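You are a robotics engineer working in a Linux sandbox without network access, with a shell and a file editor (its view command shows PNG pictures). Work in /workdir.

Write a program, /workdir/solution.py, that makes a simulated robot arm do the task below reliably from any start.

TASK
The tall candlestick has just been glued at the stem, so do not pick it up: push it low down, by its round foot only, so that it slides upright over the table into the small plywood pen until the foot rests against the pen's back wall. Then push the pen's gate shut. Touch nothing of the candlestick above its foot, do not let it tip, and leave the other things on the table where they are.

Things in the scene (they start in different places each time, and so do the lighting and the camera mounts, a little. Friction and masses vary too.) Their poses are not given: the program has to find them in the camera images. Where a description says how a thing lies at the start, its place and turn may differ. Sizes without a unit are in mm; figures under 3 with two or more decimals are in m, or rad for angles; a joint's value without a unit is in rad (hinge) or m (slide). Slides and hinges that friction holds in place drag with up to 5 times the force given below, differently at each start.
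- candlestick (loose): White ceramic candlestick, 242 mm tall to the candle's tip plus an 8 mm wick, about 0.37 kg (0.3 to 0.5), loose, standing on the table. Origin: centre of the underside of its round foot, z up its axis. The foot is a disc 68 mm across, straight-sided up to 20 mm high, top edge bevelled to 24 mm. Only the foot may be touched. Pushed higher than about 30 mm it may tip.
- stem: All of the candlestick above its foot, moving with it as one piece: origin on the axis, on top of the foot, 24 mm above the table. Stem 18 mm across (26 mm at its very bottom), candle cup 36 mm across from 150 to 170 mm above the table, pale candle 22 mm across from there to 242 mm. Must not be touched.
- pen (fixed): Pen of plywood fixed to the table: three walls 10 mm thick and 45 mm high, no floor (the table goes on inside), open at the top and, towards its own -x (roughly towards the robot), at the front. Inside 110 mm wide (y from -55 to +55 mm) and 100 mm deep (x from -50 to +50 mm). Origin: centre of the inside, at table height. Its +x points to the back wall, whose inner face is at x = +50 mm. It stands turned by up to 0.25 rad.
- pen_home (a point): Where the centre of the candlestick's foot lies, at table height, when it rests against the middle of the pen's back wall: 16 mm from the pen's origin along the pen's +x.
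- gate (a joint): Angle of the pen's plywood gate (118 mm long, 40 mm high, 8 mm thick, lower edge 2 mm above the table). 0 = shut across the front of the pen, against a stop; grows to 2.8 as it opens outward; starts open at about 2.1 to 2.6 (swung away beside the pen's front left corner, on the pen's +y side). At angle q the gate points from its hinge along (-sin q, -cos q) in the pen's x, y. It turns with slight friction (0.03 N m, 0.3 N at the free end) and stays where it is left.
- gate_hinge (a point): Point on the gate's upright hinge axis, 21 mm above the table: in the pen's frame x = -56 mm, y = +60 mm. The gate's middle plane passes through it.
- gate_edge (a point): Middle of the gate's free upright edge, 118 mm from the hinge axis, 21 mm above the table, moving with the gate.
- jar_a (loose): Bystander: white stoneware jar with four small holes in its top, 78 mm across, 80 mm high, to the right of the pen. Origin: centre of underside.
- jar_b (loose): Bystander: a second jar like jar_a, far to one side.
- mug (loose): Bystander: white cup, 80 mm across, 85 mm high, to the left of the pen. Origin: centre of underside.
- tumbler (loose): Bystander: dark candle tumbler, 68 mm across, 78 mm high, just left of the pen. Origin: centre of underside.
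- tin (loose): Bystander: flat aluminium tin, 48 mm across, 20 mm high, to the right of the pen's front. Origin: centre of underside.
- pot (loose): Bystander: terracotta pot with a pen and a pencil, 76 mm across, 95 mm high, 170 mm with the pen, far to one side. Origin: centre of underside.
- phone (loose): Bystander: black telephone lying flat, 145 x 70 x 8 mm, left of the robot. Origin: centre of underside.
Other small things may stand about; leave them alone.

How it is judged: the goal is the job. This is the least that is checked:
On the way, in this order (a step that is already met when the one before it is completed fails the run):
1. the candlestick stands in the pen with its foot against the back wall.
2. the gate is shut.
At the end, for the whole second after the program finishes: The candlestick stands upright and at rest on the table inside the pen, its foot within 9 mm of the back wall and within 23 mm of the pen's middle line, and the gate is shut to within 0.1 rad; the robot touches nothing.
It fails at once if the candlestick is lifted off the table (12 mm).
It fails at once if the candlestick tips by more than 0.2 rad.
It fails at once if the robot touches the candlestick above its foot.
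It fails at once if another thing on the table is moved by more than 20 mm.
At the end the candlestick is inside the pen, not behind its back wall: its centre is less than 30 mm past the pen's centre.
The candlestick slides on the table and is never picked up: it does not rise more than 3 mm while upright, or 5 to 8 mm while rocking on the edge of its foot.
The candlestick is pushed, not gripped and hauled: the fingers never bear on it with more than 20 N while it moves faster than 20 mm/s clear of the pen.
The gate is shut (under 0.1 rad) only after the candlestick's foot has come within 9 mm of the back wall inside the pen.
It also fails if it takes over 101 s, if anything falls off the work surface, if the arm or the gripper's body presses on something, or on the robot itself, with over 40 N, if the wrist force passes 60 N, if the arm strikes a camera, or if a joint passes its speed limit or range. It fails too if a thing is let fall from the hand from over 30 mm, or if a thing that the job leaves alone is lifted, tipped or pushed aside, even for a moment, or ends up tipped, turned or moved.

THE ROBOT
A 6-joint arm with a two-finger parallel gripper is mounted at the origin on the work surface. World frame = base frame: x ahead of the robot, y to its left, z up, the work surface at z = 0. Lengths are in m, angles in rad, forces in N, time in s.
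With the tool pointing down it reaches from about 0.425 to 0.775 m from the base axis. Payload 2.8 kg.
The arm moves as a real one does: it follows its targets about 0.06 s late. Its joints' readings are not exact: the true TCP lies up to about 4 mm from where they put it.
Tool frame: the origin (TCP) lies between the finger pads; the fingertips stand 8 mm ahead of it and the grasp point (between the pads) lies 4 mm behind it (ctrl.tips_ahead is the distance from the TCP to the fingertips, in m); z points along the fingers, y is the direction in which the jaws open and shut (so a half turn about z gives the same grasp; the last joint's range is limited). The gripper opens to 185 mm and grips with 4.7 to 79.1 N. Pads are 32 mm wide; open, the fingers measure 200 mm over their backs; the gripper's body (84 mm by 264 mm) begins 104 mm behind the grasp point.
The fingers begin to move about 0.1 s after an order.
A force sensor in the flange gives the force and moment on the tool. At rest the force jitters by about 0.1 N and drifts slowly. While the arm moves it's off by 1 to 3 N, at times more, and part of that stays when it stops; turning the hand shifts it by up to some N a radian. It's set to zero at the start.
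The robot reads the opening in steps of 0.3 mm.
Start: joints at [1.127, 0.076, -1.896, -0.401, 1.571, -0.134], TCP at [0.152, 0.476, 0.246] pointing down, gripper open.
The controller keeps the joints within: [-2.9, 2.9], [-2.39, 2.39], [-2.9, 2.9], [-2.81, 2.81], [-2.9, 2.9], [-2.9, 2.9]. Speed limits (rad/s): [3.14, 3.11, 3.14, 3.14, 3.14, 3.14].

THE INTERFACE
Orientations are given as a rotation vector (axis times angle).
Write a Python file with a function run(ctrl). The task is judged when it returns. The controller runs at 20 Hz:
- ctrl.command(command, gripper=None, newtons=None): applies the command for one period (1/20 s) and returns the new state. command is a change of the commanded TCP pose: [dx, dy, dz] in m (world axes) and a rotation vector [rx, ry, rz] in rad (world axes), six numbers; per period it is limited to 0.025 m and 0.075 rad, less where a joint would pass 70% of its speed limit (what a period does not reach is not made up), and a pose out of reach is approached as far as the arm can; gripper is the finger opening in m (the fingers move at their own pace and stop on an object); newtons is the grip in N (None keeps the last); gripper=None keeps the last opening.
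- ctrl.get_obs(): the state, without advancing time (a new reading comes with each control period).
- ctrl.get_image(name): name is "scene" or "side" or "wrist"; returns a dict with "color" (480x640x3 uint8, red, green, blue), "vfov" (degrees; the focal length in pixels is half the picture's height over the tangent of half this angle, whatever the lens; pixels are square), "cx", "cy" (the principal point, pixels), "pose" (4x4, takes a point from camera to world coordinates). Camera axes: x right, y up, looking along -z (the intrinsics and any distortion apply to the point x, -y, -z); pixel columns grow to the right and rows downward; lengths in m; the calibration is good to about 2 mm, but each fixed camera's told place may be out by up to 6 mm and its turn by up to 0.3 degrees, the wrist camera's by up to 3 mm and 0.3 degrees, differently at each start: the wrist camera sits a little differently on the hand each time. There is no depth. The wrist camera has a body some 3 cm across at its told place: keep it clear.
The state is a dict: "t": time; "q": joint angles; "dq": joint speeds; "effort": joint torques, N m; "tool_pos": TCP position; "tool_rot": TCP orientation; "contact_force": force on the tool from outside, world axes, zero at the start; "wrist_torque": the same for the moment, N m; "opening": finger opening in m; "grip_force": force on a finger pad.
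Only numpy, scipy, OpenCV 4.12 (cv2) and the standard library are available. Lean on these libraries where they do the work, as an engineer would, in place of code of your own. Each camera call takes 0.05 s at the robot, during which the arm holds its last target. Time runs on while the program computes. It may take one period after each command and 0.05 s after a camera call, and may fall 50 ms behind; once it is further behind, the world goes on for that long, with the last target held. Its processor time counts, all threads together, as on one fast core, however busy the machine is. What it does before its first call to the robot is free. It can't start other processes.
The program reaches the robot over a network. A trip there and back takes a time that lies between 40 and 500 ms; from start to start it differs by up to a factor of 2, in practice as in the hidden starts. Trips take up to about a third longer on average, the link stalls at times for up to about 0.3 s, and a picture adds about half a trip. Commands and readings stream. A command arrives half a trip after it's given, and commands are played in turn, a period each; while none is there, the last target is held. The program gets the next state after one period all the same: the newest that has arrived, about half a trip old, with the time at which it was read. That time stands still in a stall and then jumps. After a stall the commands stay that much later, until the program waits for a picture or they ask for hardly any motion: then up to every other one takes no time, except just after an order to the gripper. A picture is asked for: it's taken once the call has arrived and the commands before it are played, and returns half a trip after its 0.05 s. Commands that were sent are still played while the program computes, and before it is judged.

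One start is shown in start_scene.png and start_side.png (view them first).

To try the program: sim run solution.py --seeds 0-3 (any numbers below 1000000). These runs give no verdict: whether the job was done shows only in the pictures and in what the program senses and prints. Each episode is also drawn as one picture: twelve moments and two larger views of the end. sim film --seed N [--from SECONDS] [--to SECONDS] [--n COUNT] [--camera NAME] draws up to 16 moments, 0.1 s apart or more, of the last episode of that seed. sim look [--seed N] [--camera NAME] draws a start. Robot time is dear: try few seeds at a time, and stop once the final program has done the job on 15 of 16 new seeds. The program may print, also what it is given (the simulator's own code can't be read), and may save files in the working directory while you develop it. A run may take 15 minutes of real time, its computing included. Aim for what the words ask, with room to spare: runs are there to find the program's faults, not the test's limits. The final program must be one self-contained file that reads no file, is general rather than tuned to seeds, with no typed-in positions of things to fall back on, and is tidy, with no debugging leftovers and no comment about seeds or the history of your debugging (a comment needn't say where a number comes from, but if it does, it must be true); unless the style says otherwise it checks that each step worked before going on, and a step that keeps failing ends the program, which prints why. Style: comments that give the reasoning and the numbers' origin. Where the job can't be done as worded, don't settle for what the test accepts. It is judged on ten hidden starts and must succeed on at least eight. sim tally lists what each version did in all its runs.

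View /workdir/start_scene.png

View /workdir/start_side.png

```bash
cd /workdir; ls -la; sim --help; sim run --help; sim look --help; sim film --help; nproc; python3 -V
```

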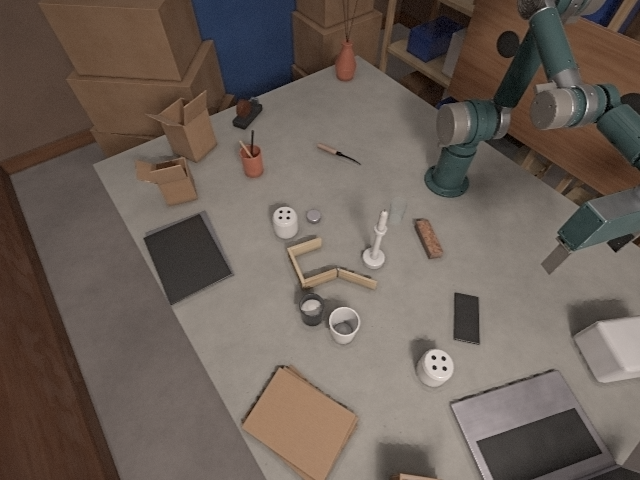

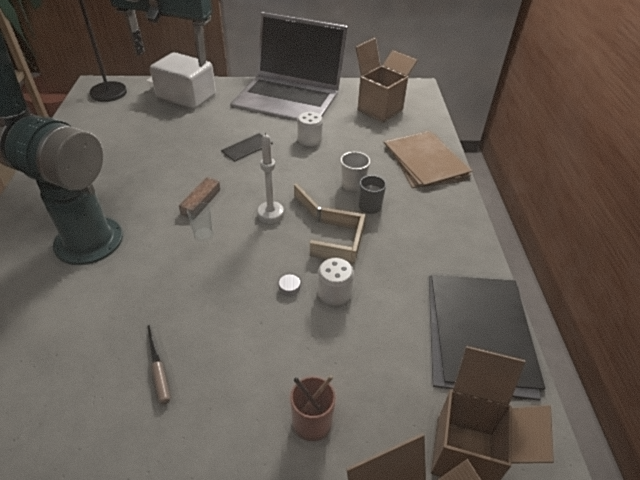

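```text
total 816
drwxr-xr-x  3 agent agent   4096 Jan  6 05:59 .
drwxr-xr-x 23 root  root    4096 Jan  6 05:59 ..
drwxr-xr-x  2 agent agent   4096 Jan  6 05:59 pics
-rw-r--r--  1 agent agent 404057 Jan  1  1970 start_scene.png
-rw-r--r--  1 agent agent 417765 Jan  1  1970 start_side.png
usage: sim [-h] {run,look,film,tally} ...

positional arguments:
  {run,look,film,tally}

options:
  -h, --help            show this help message and exit
usage: sim run [-h] [--seeds SEEDS] [--film] program

positional arguments:
  program

options:
  -h, --help     show this help message and exit
  --seeds SEEDS
  --film
usage: sim look [-h] [--seed SEED] [--camera CAMERA]

options:
  -h, --help       show this help message and exit
  --seed SEED
  --camera CAMERA
usage: sim film [-h] [--seed SEED] [--from START] [--to STOP] [--n N]
                [--camera CAMERA]

options:
  -h, --help       show this help message and exit
  --seed SEED
  --from START
  --to STOP
  --n N
  --camera CAMERA
4
Python 3.13.15
```

```bash
cd /workdir; for s in 1 2 3 4 5 6; do for c in scene side; do sim look --seed $s --camera $c; done; done; sim look --seed 1 --camera wrist; ls pics; python3 -c "import matplotlib" ; pip list 2>/dev/null
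```

```text
picture: /workdir/pics/look_1.png
picture: /workdir/pics/look_2.png
picture: /workdir/pics/look_3.png
picture: /workdir/pics/look_4.png
picture: /workdir/pics/look_5.png
picture: /workdir/pics/look_6.png
picture: /workdir/pics/look_7.png
picture: /workdir/pics/look_8.png
picture: /workdir/pics/look_9.png
picture: /workdir/pics/look_10.png
picture: /workdir/pics/look_11.png
picture: /workdir/pics/look_12.png
picture: /workdir/pics/look_13.png
look_1.png
look_10.png
look_11.png
look_12.png
look_13.png
look_2.png
look_3.png
look_4.png
look_5.png
look_6.png
look_7.png
look_8.png
look_9.png
Traceback (most recent call last):
  File "<string>", line 1, in <module>
    import matplotlib
ModuleNotFoundError: No module named 'matplotlib'
```

```bash
cd /workdir; python3 -c "
import cv2,numpy as np
I=[cv2.imread(f'pics/look_{i}.png') for i in range(1,14)]
print([i.shape for i in I])
cv2.imwrite('m1.png',np.vstack([np.hstack(I[0:6:2]),np.hstack(I[6:12:2])]))
cv2.imwrite('m2.png',np.vstack([np.hstack(I[1:6:2]),np.hstack(I[7:12:2])]))
"
```

View /workdir/m1.png

View /workdir/m2.png

View /workdir/pics/look_13.png

```text
[(480, 640, 3), (480, 640, 3), (480, 640, 3), (480, 640, 3), (480, 640, 3), (480, 640, 3), (480, 640, 3), (480, 640, 3), (480, 640, 3), (480, 640, 3), (480, 640, 3), (480, 640, 3), (480, 640, 3)]
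```

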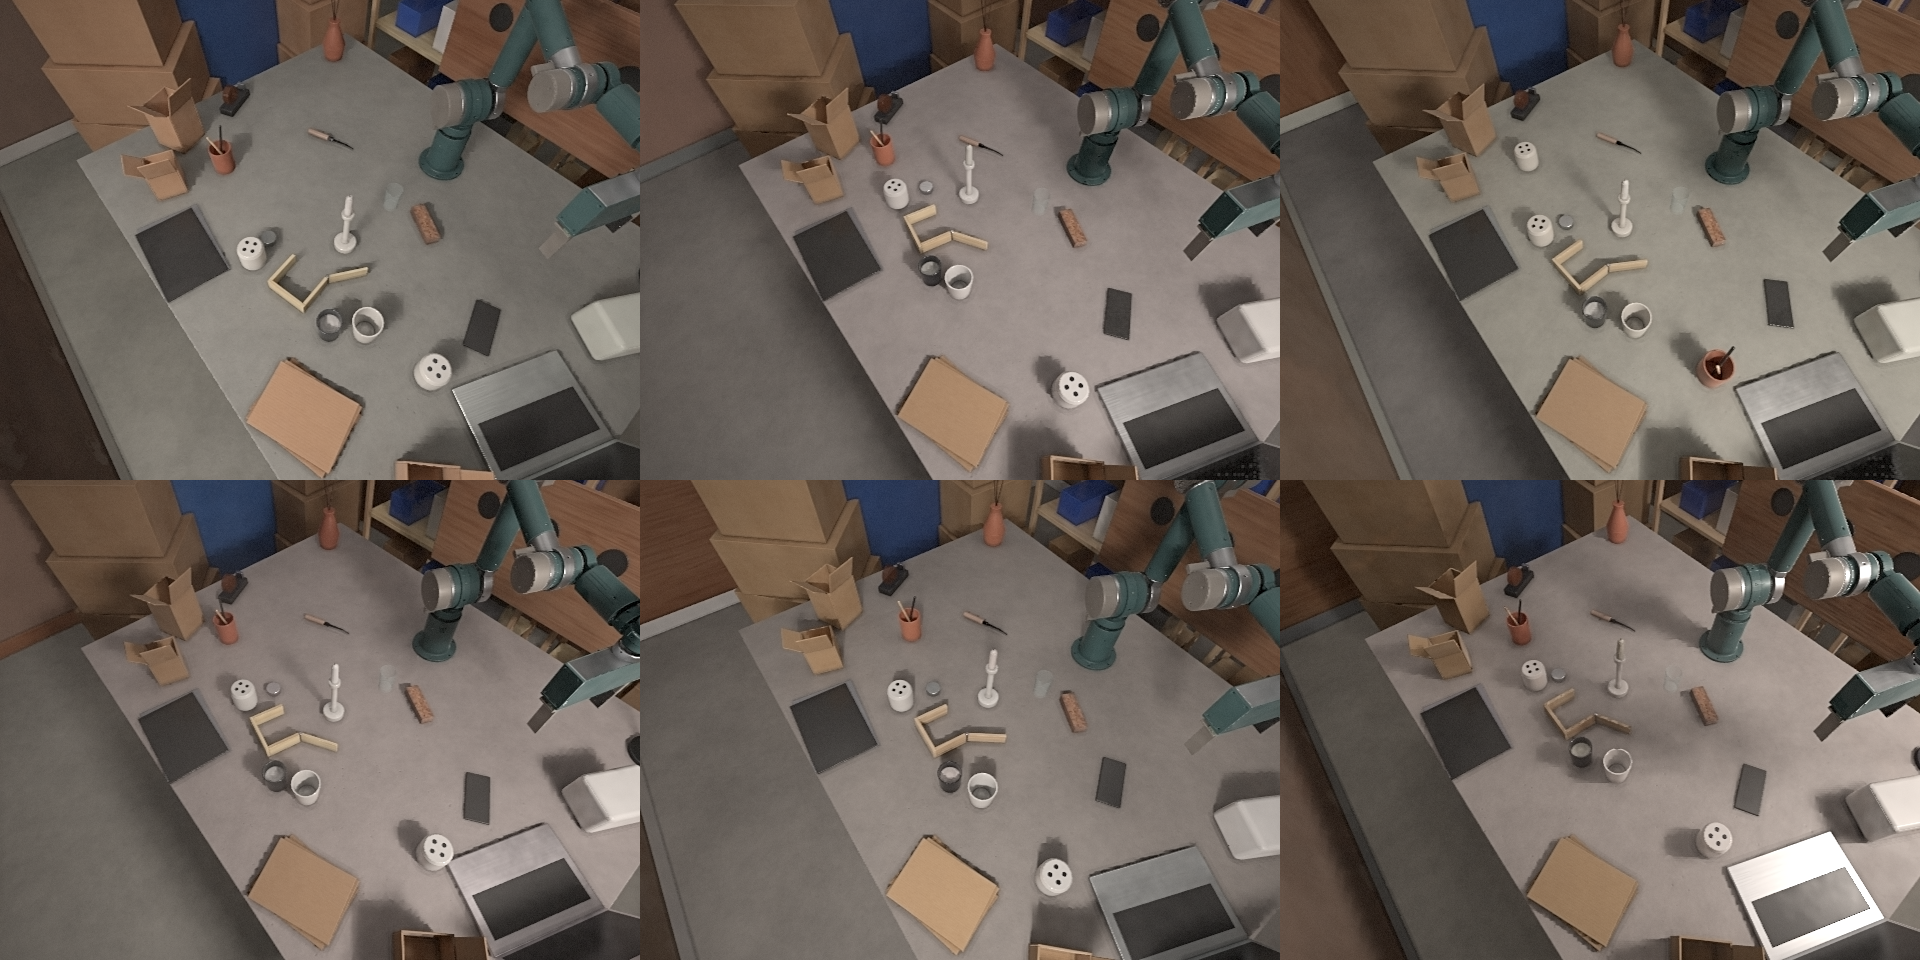

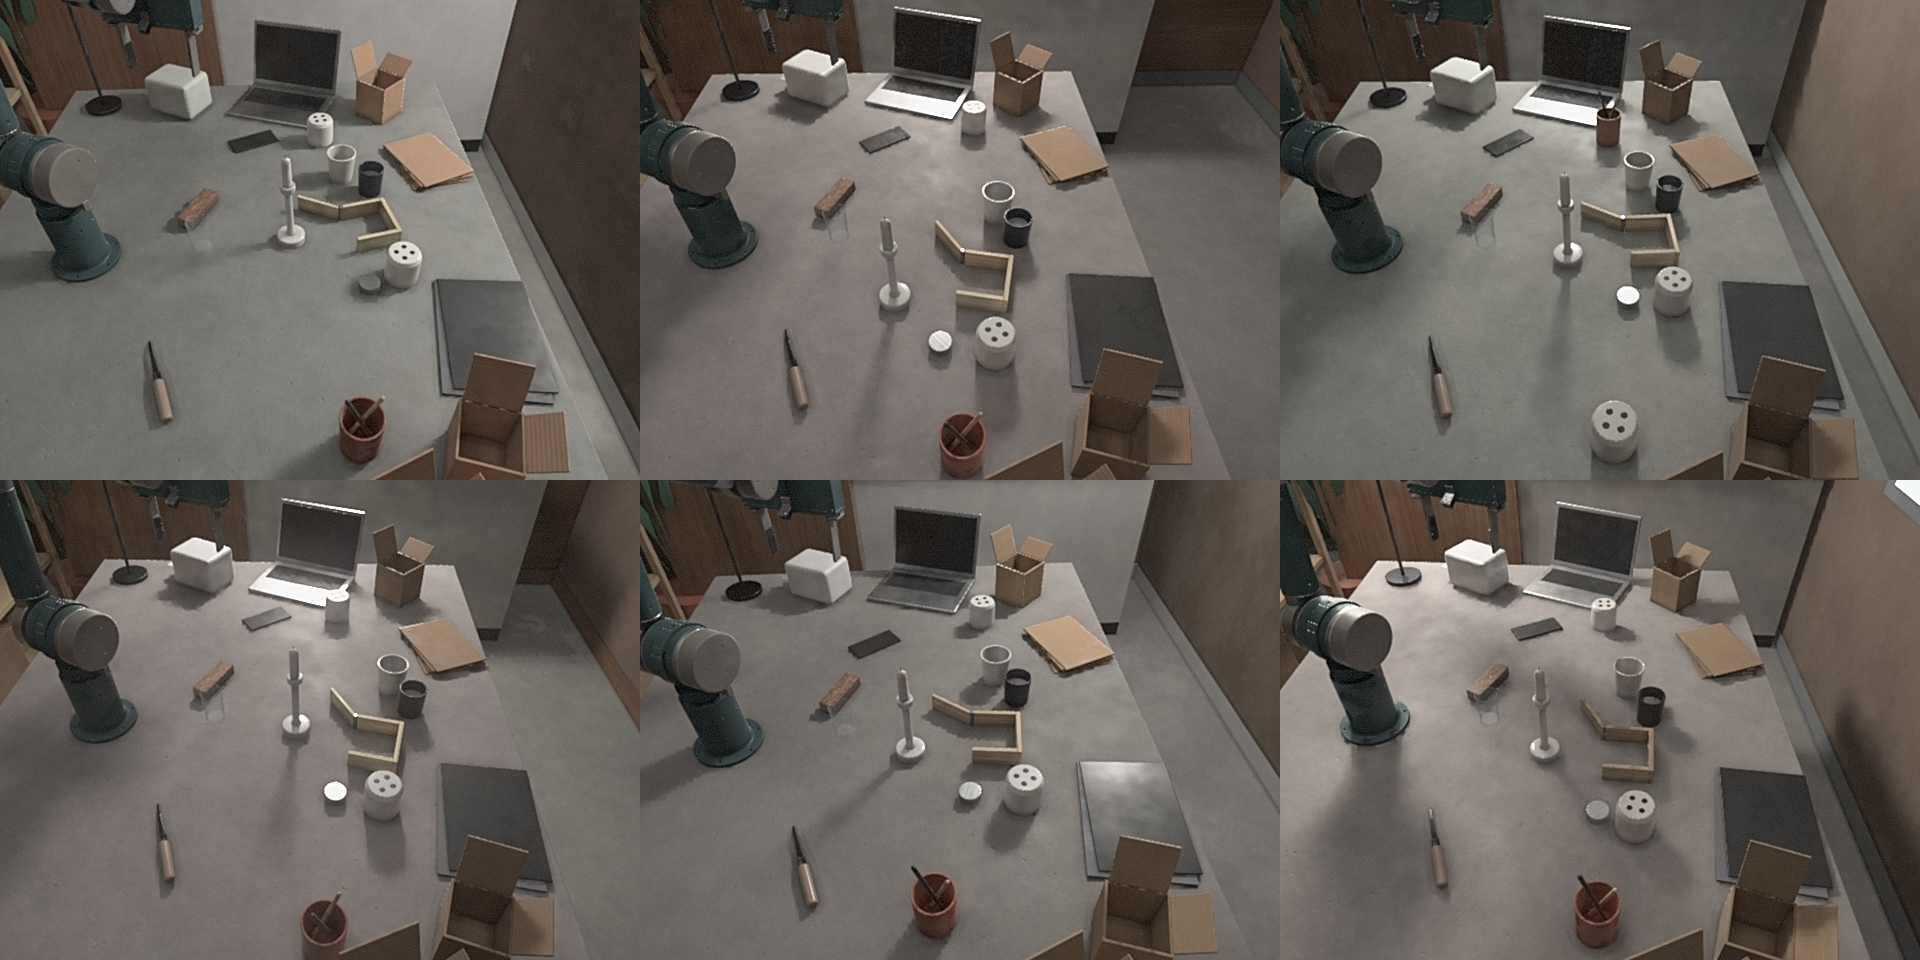

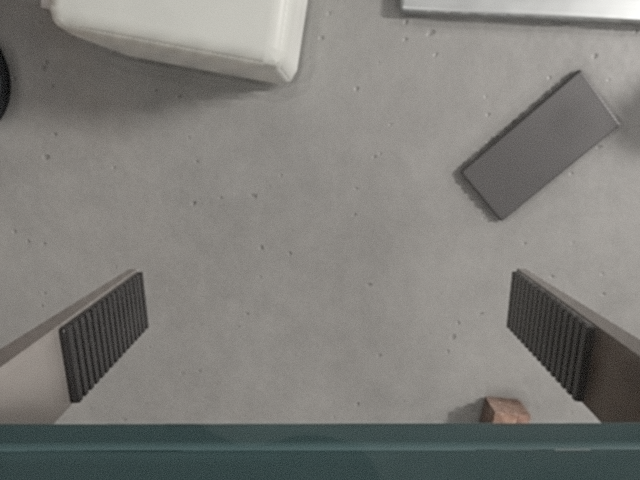

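```bash
cd /workdir; mkdir -p data; cat > probe1.py <<'E'
import numpy as np, pickle, time
from scipy.spatial.transform import Rotation as R
np.set_printoptions(precision=4,suppress=True)
def run(ctrl):
    o=ctrl.get_obs(); print(o, ctrl.tips_ahead, [a for a in dir(ctrl) if a[0]!='_'])
    D={'im':[],'log':[]}
    def snap():
        d={n:ctrl.get_image(n) for n in ('scene','side','wrist')}
        d['obs']=ctrl.get_obs(); D['im'].append(d)
        return d
    d=snap()
    for n in ('scene','side','wrist'): print(n,{k:v for k,v in d[n].items() if k!='color'})
    P=[np.array(o['tool_pos']),R.from_rotvec(o['tool_rot'])]
    def go(p,r,v=0.012,w=0.04,g=None):
        dp=np.array(p)-P[0]; dr=(r*P[1].inv()).as_rotvec()
        n=int(max(np.linalg.norm(dp)/v,np.linalg.norm(dr)/w))+1
        for i in range(n): D['log'].append(ctrl.command(np.r_[dp,dr]/n,g))
        for i in range(12): D['log'].append(ctrl.command(np.zeros(6),g))
        P[0]=np.array(p);P[1]=r
        o=D['log'][-1]; print(o['t'],p,o['tool_pos'],(R.from_rotvec(o['tool_rot'])*r.inv()).as_rotvec(),o['q'],o['contact_force'])
    r0=P[1]
    print(r0.as_matrix())
    go([0.2,0.46,0.36],r0)
    r1=R.from_rotvec([0,0,-np.pi/2])*r0
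    go([0.45,0.15,0.36],r1); snap()
    go([0.5,0.0,0.36],r1); snap()
    go([0.5,0.0,0.36],R.from_rotvec([0,-0.5,0])*r1,g=0.04); snap()
    go([0.42,0.1,0.36],R.from_rotvec([0,0,0.5])*R.from_rotvec([0,-0.5,0])*r1,g=0.0); snap()
    pickle.dump(D,open('data/p1.pkl','wb'))
E
sim run probe1.py --seeds 0
```

```text
seed 0: ran (12.07 s)
  peaks (forces smoothed over 0.04 s; joint_speed as a share of its limit): {'wrist_N': 4.3, 'joint_speed': 0.53}
  printed:
    {'t': 0.0, 'q': array([ 1.127 ,  0.0768, -1.8965, -0.4005,  1.5708, -0.134 ]), 'dq': array([ 0.0015, -0.0008, -0.0028, -0.0013, -0.0024, -0.0001]), 'effort': array([  0.015 , -20.5815,  18.0942,  -5.4168,  -0.0012,   0.0075]), 'tool_pos': array([0.1522, 0.4758, 0.2457]), 'tool_rot': array([ 2.5368,  1.8516, -0.0027]), 'contact_force': array([0., 0., 0.]), 'wrist_torque': array([-0.    , -0.0006,  0.0003]), 'grip_force': 0.0, 'opening': 0.18450699999999998} 0.008 ['MotionError', 'command', 'get_image', 'get_obs', 'tips_ahead']
    scene {'vfov': 66.43109786471156, 'cx': 322.84488933510454, 'cy': 235.53901020456854, 'pose': array([[-0.7947, -0.5142,  0.3226,  0.9093],
           [ 0.607 , -0.6796,  0.4119,  0.4545],
           [ 0.0075,  0.5231,  0.8522,  1.0247],
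           [ 0.    ,  0.    ,  0.    ,  1.    ]])}
    side {'vfov': 51.793241307813894, 'cx': 315.4988504127301, 'cy': 240.44744010390963, 'pose': array([[ 0.9999,  0.0049, -0.0139,  0.5377],
           [-0.0133,  0.6942, -0.7196, -0.8542],
           [ 0.0061,  0.7197,  0.6942,  0.8365],
           [ 0.    ,  0.    ,  0.    ,  1.    ]])}
    wrist {'vfov': 57.58235527287729, 'cx': 327.80099875565185, 'cy': 242.82024629728605, 'pose': array([[ 0.9524,  0.2951,  0.076 ,  0.1754],
           [-0.3047,  0.923 ,  0.2352,  0.5523],
           [-0.0007, -0.2471,  0.969 ,  0.4467],
           [ 0.    ,  0.    ,  0.    ,  1.    ]])}
    [[ 0.3049  0.9524 -0.0008]
     [ 0.9524 -0.3049 -0.0017]
     [-0.0019 -0.0003 -1.    ]]
    1.7167 [0.2, 0.46, 0.36] [0.1998 0.461  0.3603] [ 0.0011 -0.0004  0.0008] [ 1.0284  0.0231 -1.531   0.0176  1.5708 -0.2335] [ 0.3328  0.8701 -0.3513]
    4.3333 [0.45, 0.15, 0.36] [0.4497 0.1495 0.3608] [-0.0009 -0.0012 -0.0012] [ 0.1795 -0.0563 -1.6069  0.0207  1.5708  0.4905] [ 6.4672 -9.9399 -0.6119]
    6.3 [0.5, 0.0, 0.36] [0.5008 0.0004 0.3603] [-0.0007 -0.0008 -0.0003] [-0.133   0.0187 -1.5353  0.0177  1.5708  0.1771] [ 6.6827 -9.7435 -0.671 ]
    8.1833 [0.5, 0.0, 0.36] [0.4997 0.0008 0.3614] [-0.0013 -0.003   0.0003] [-0.1796 -0.2033 -2.2258 -0.9462  1.6565  0.151 ] [ 6.1857 -9.7671  3.9206]
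    10.05 [0.42, 0.1, 0.36] [0.4209 0.0998 0.3612] [-0.     -0.0027 -0.0018] [-0.0962 -0.4486 -2.3108 -0.717   1.8426 -0.2261] [ 5.7441 -6.1932  4.3311]
seed 0 drawn, picture: /workdir/pics/film_1_0.png
1 run
```

```bash
cd /workdir; python3 -c "
import cv2,numpy as np,pickle
from scipy.spatial.transform import Rotation as R
np.set_printoptions(precision=4,suppress=True)
D=pickle.load(open('data/p1.pkl','rb'))
cv2.imwrite('m1.png',np.vstack([np.hstack([d[n]['color'][...,::-1] for n in ('scene','side','wrist')]) for d in D['im'][1:]]))
for d in D['im']:
  T=np.eye(4);T[:3,:3]=R.from_rotvec(d['obs']['tool_rot']).as_matrix();T[:3,3]=d['obs']['tool_pos']
  print(np.linalg.inv(T)@d['wrist']['pose'])
"
```

View /workdir/m1.png

View /workdir/pics/film_1_0.png

```text
[[ 0.0002  0.9695  0.2453  0.0796]
 [ 1.     -0.0003  0.0004 -0.0013]
 [ 0.0004  0.2453 -0.9695 -0.2011]
 [ 0.      0.      0.      1.    ]]
[[ 0.0002  0.9694  0.2453  0.0796]
 [ 1.     -0.0003  0.0004 -0.0013]
 [ 0.0004  0.2453 -0.9694 -0.2011]
 [ 0.      0.      0.      1.    ]]
[[ 0.0001  0.9694  0.2453  0.0796]
 [ 1.     -0.0002  0.0004 -0.0013]
 [ 0.0004  0.2453 -0.9694 -0.2011]
 [ 0.      0.      0.      1.    ]]
[[ 0.0002  0.9695  0.2452  0.0796]
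 [ 1.     -0.0003  0.0004 -0.0013]
 [ 0.0004  0.2452 -0.9695 -0.2011]
 [ 0.      0.      0.      1.    ]]
[[ 0.0002  0.9695  0.2452  0.0796]
 [ 1.     -0.0003  0.0004 -0.0013]
 [ 0.0004  0.2452 -0.9695 -0.2011]
 [ 0.      0.      0.      1.    ]]
```

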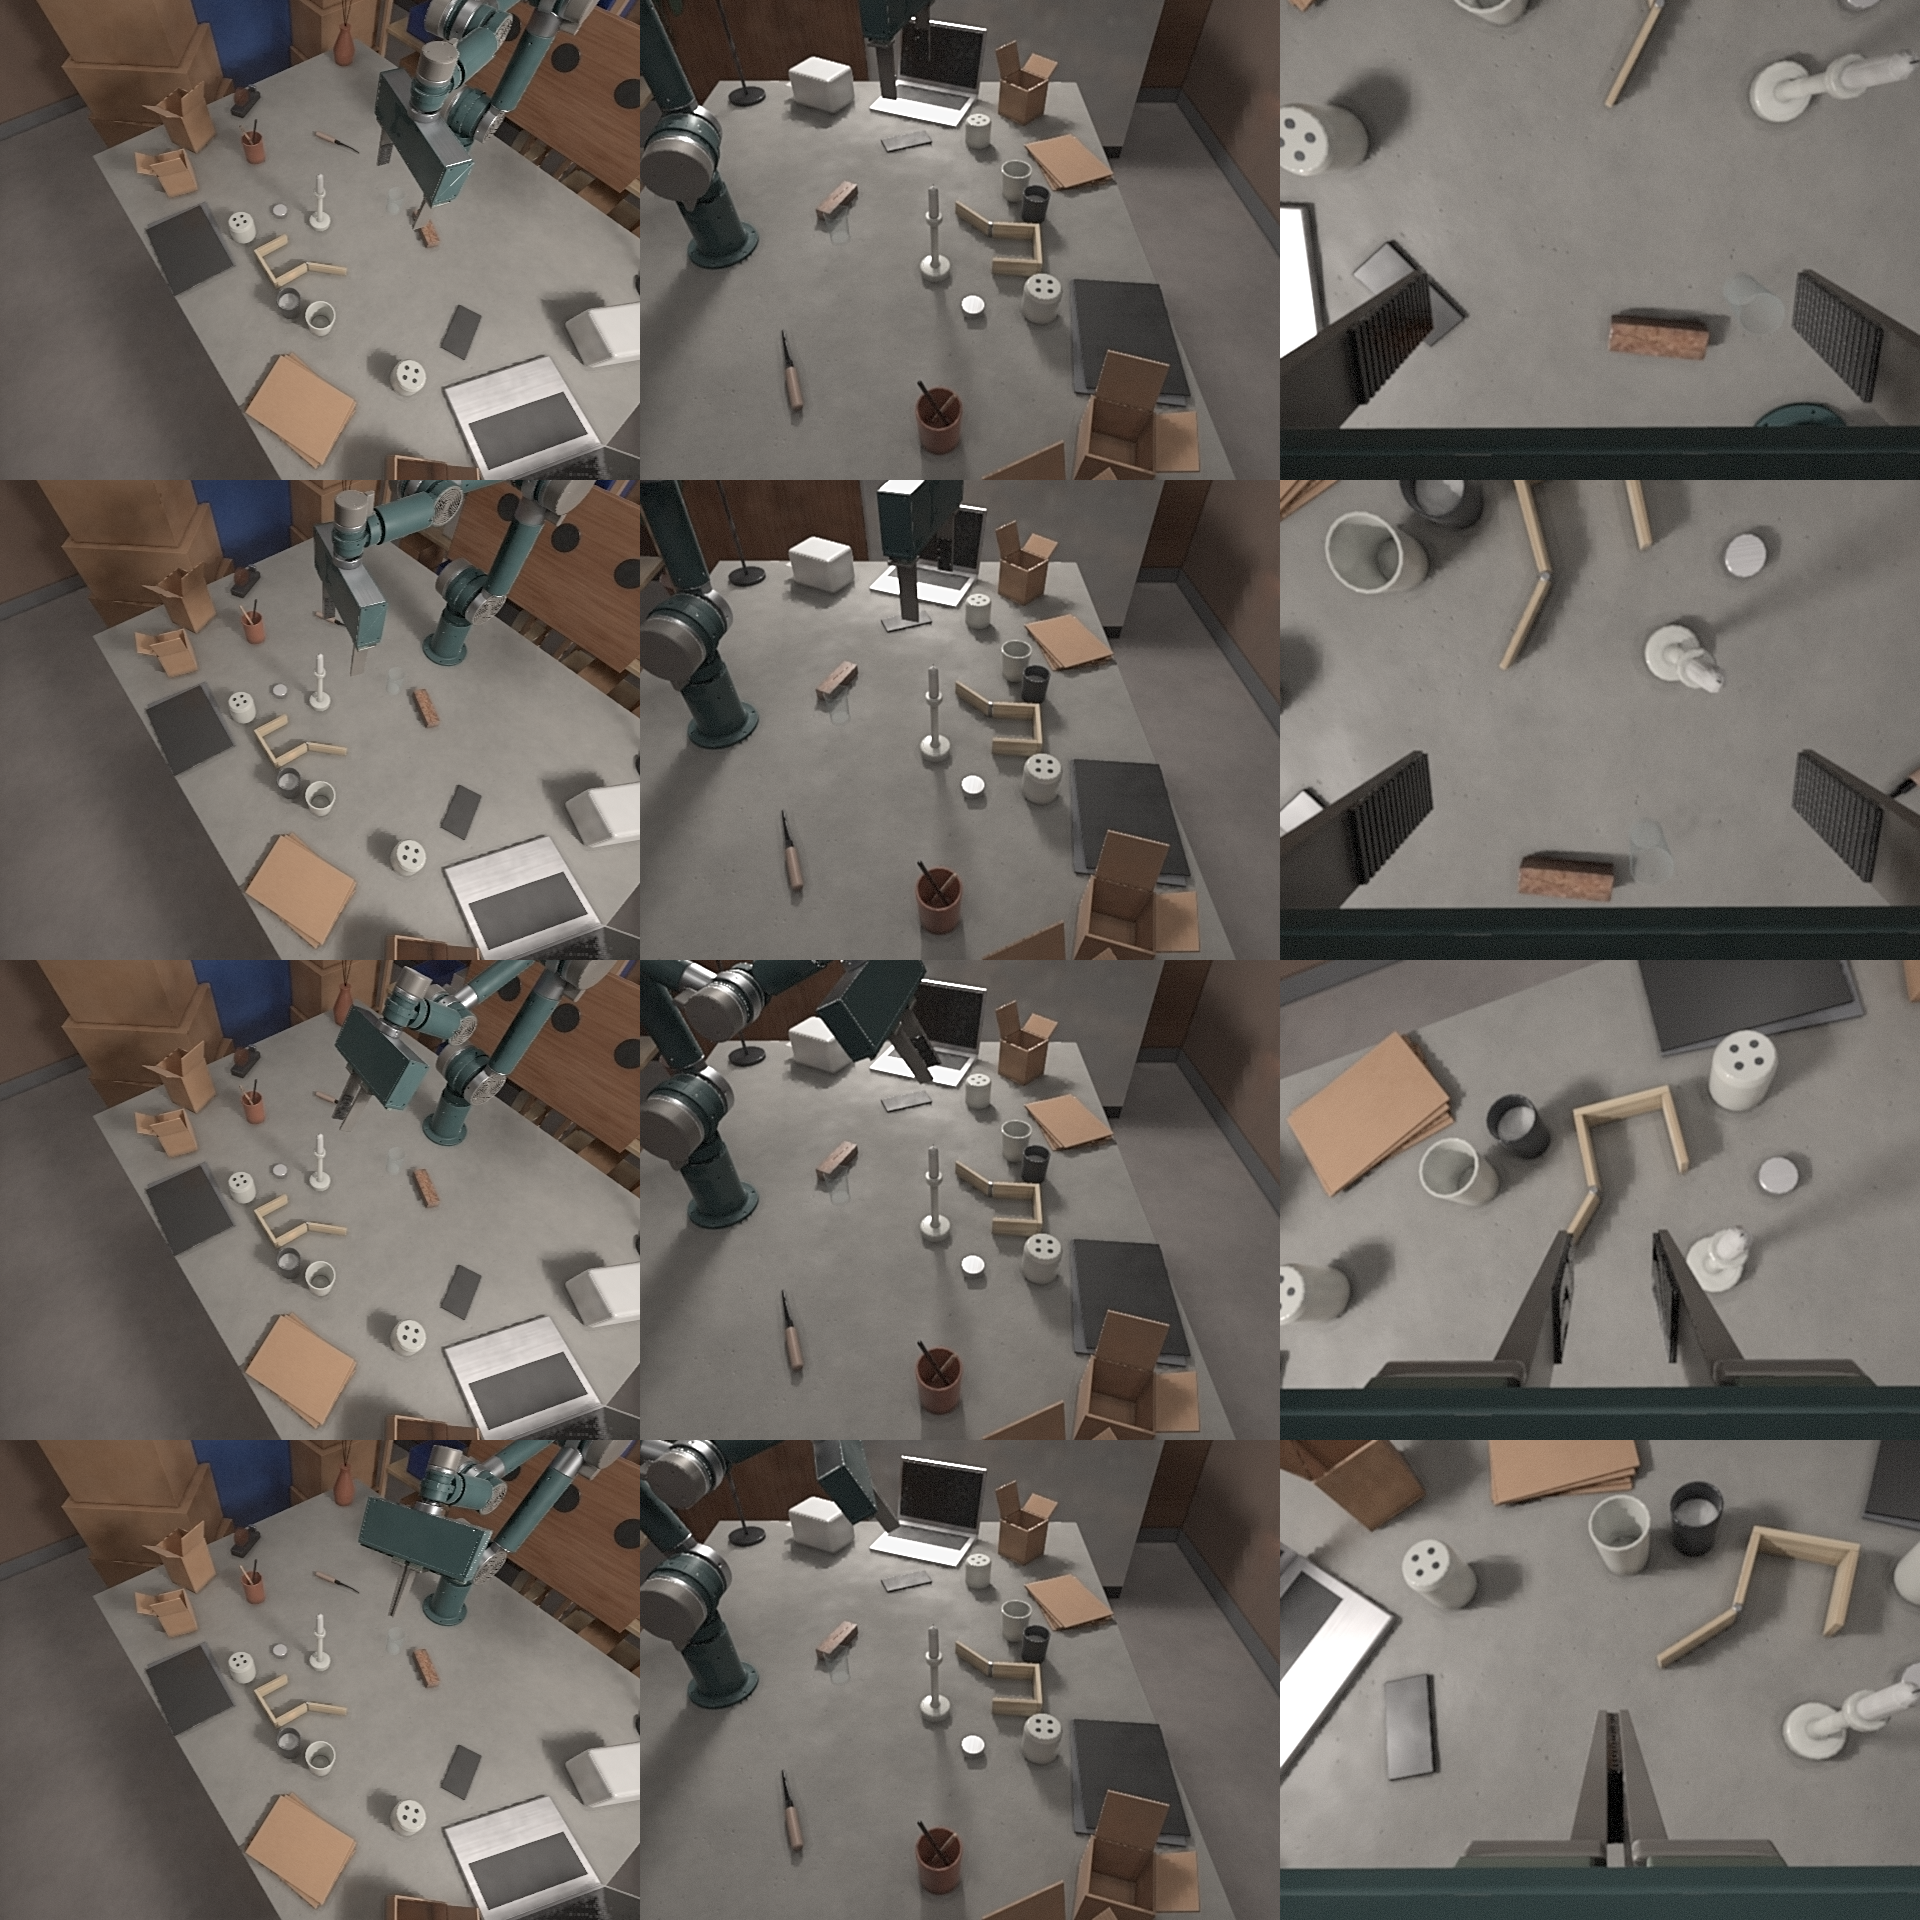

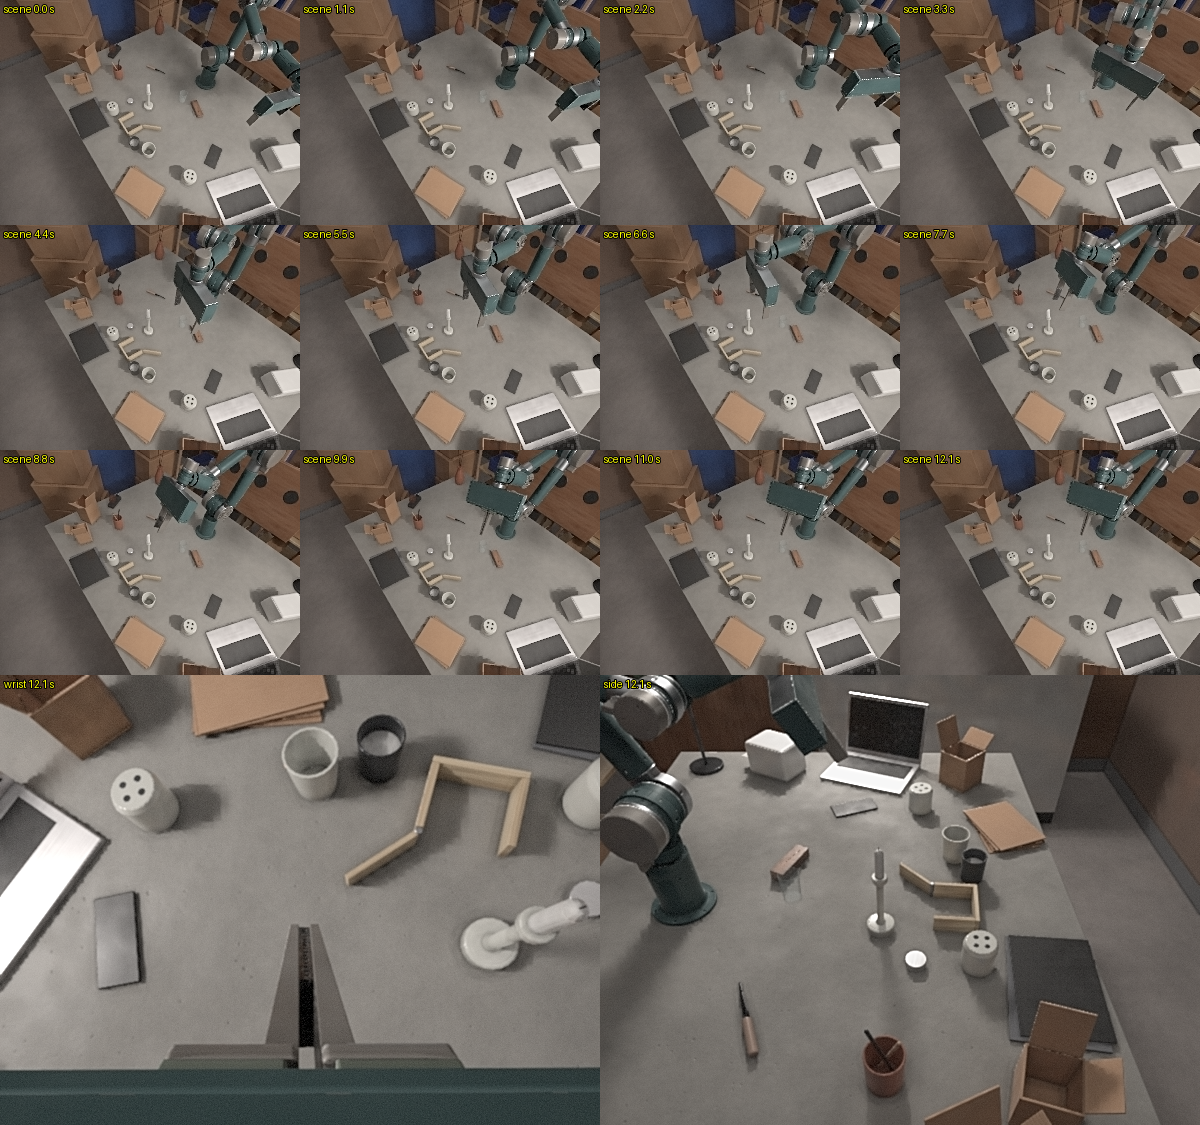

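```bash
cd /workdir; cat > kin.py <<'E'
import numpy as np,pickle
from scipy.spatial.transform import Rotation as R
from scipy.optimize import least_squares
np.set_printoptions(precision=4,suppress=True)
def Rz(a): return R.from_rotvec([0,0,a]).as_matrix()
def Ry(a): return R.from_rotvec([0,a,0]).as_matrix()
def fk(q,p):
    h,a,b,d,e,f=p
    M=Rz(q[0]); s=np.array([0,0,h]); 
    el=s+M@Ry(q[1])@[0,0,a]
    w1=el+M@Ry(q[1]-q[2])@[0,0,b]
    M4=M@Ry(q[1]-q[2]+q[3])
    w2=w1+M@[0,d,0]
    w3=w2+M4@[0,0,e]
    z=M4@Rz(q[4])@[0,-1,0]*1
    return [s,el,w1,w2,w3,w3+z*f],z
if __name__=='__main__':
    D=pickle.load(open('data/p1.pkl','rb'));L=D['log'][::3]
    for o in L[::10]: print(fk(o['q'],np.ones(6))[1],R.from_rotvec(o['tool_rot']).as_matrix()[:,2])
    r=least_squares(lambda p:np.concatenate([fk(o['q'],p)[0][-1]-o['tool_pos'] for o in L]),[.2,.4,.4,.1,.1,.3])
    print(r.x,np.abs(r.fun).max())
    d=D['im'][0]
    def bp(c,u,v,z=0):
        f=240/np.tan(np.radians(c['vfov'])/2);T=c['pose'];r=T[:3,:3]@[(u-c['cx'])/f,-(v-c['cy'])/f,-1];return T[:3,3]+r*(z-T[2,3])/r[2]
    c=d['side']
    for n,u,v,z in [('foot',295,267,.02),('pen',375,250,0.02),('glass',200,240,0),('brick',197,200,.02)]: print(n,bp(c,u,v,z))
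    for o in D['log'][::6]: print(round(o['t'],2),o['tool_pos'],o['contact_force'],o['wrist_torque'])
E
python3 kin.py
```

```text
[-0.0008 -0.0018 -1.    ] [-0.0008 -0.0018 -1.    ]
[ 0. -0. -1.] [ 0. -0. -1.]
[-0.0064 -0.002  -1.    ] [-0.0064 -0.002  -1.    ]
[ 0. -0. -1.] [ 0. -0. -1.]
[ 0.4763  0.0007 -0.8793] [ 0.4763  0.0007 -0.8793]
[ 0.4217  0.229  -0.8773] [ 0.4217  0.229  -0.8773]
[0.2636 0.3639 0.2775 0.0668 0.2123 0.2716] 1.1387935039408603e-10
foot [ 0.5066 -0.0937  0.02  ]
pen [ 0.6924 -0.041   0.02  ]
glass [0.2732 0.0164 0.    ]
brick [0.2486 0.1453 0.02  ]
0.62 [0.1522 0.4758 0.2457] [-0.1547  0.0153 -0.0822] [-0.0068 -0.0013  0.0059]
0.94 [0.1638 0.4704 0.2747] [-1.6532 -1.4534 -3.372 ] [-0.0257  0.0638  0.0094]
1.22 [0.1884 0.4636 0.3332] [ 0.9985  0.5764 -1.7011] [-0.0011 -0.0045  0.0024]
1.52 [0.2001 0.4614 0.361 ] [-0.0279  0.6699 -0.2963] [ 0.0041  0.0088 -0.0007]
1.82 [0.1998 0.4608 0.3605] [ 0.1954  0.4494 -0.0744] [ 0.0086 -0.0015 -0.0055]
2.13 [0.2251 0.4295 0.3607] [0.3502 0.3875 0.5571] [ 0.0019 -0.0376 -0.0058]
2.43 [0.2629 0.3826 0.3609] [ 3.1454 -0.3318 -1.2748] [-0.0297 -0.0877 -0.0195]
2.73 [0.3004 0.3361 0.361 ] [ 5.2641 -1.0976 -2.0882] [-0.0953 -0.1556 -0.0312]
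3.02 [0.3368 0.2909 0.361 ] [ 5.3312 -5.2942  1.8771] [-0.1446 -0.1977 -0.0492]
3.33 [0.3733 0.2421 0.3604] [ 6.8297 -6.3242 -0.5015] [-0.2017 -0.2201 -0.0619]
3.62 [0.4069 0.1979 0.3586] [ 5.952  -8.0619 -1.8365] [-0.2913 -0.2338 -0.0863]
3.92 [0.4444 0.1512 0.3583] [  7.9897 -12.4383  -0.9853] [-0.654  -0.4346 -0.1469]
4.23 [0.4493 0.1489 0.3606] [  6.8049 -10.1391  -0.1583] [-0.3597 -0.2326 -0.1091]
5.19 [0.452  0.145  0.3608] [  6.2609 -11.9082  -0.325 ] [-0.4264 -0.2497 -0.0862]
5.48 [0.4719 0.0862 0.3609] [  6.205  -10.6593  -0.1376] [-0.3547 -0.2344 -0.1122]
5.79 [0.4941 0.02   0.3608] [  7.176  -10.9946   0.6853] [-0.338  -0.2261 -0.0972]
6.1 [0.5008 0.0004 0.3603] [ 6.698  -9.1975  0.1379] [-0.3356 -0.231  -0.0983]
7.03 [0.5006 0.0004 0.3615] [ 6.8434 -9.505  -0.5032] [-0.3515 -0.2252 -0.1099]
7.33 [0.4993 0.0019 0.3607] [  6.6871 -10.2597  -0.3997] [-0.329   0.0892 -0.1628]
7.63 [0.5007 0.0018 0.3629] [ 6.2965 -9.7938  3.0005] [-0.2778  0.2829 -0.2294]
7.92 [0.4985 0.0018 0.3588] [ 6.1853 -9.2829  4.329 ] [-0.275   0.4296 -0.2663]
8.86 [0.5002 0.0004 0.3608] [ 6.0083 -9.9677  4.0221] [-0.2568  0.4389 -0.259 ]
9.17 [0.4812 0.0256 0.364 ] [ 6.8207 -9.7631  3.7549] [-0.3199  0.4433 -0.2511]
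9.45 [0.4469 0.0686 0.3649] [ 6.8717 -7.8007  5.603 ] [-0.4171  0.3761 -0.2404]
9.77 [0.4226 0.0987 0.3647] [ 5.5549 -6.1053  4.816 ] [-0.4144  0.389  -0.1869]
10.05 [0.4209 0.0998 0.3612] [ 5.7441 -6.1932  4.3311] [-0.43    0.38   -0.1838]
```

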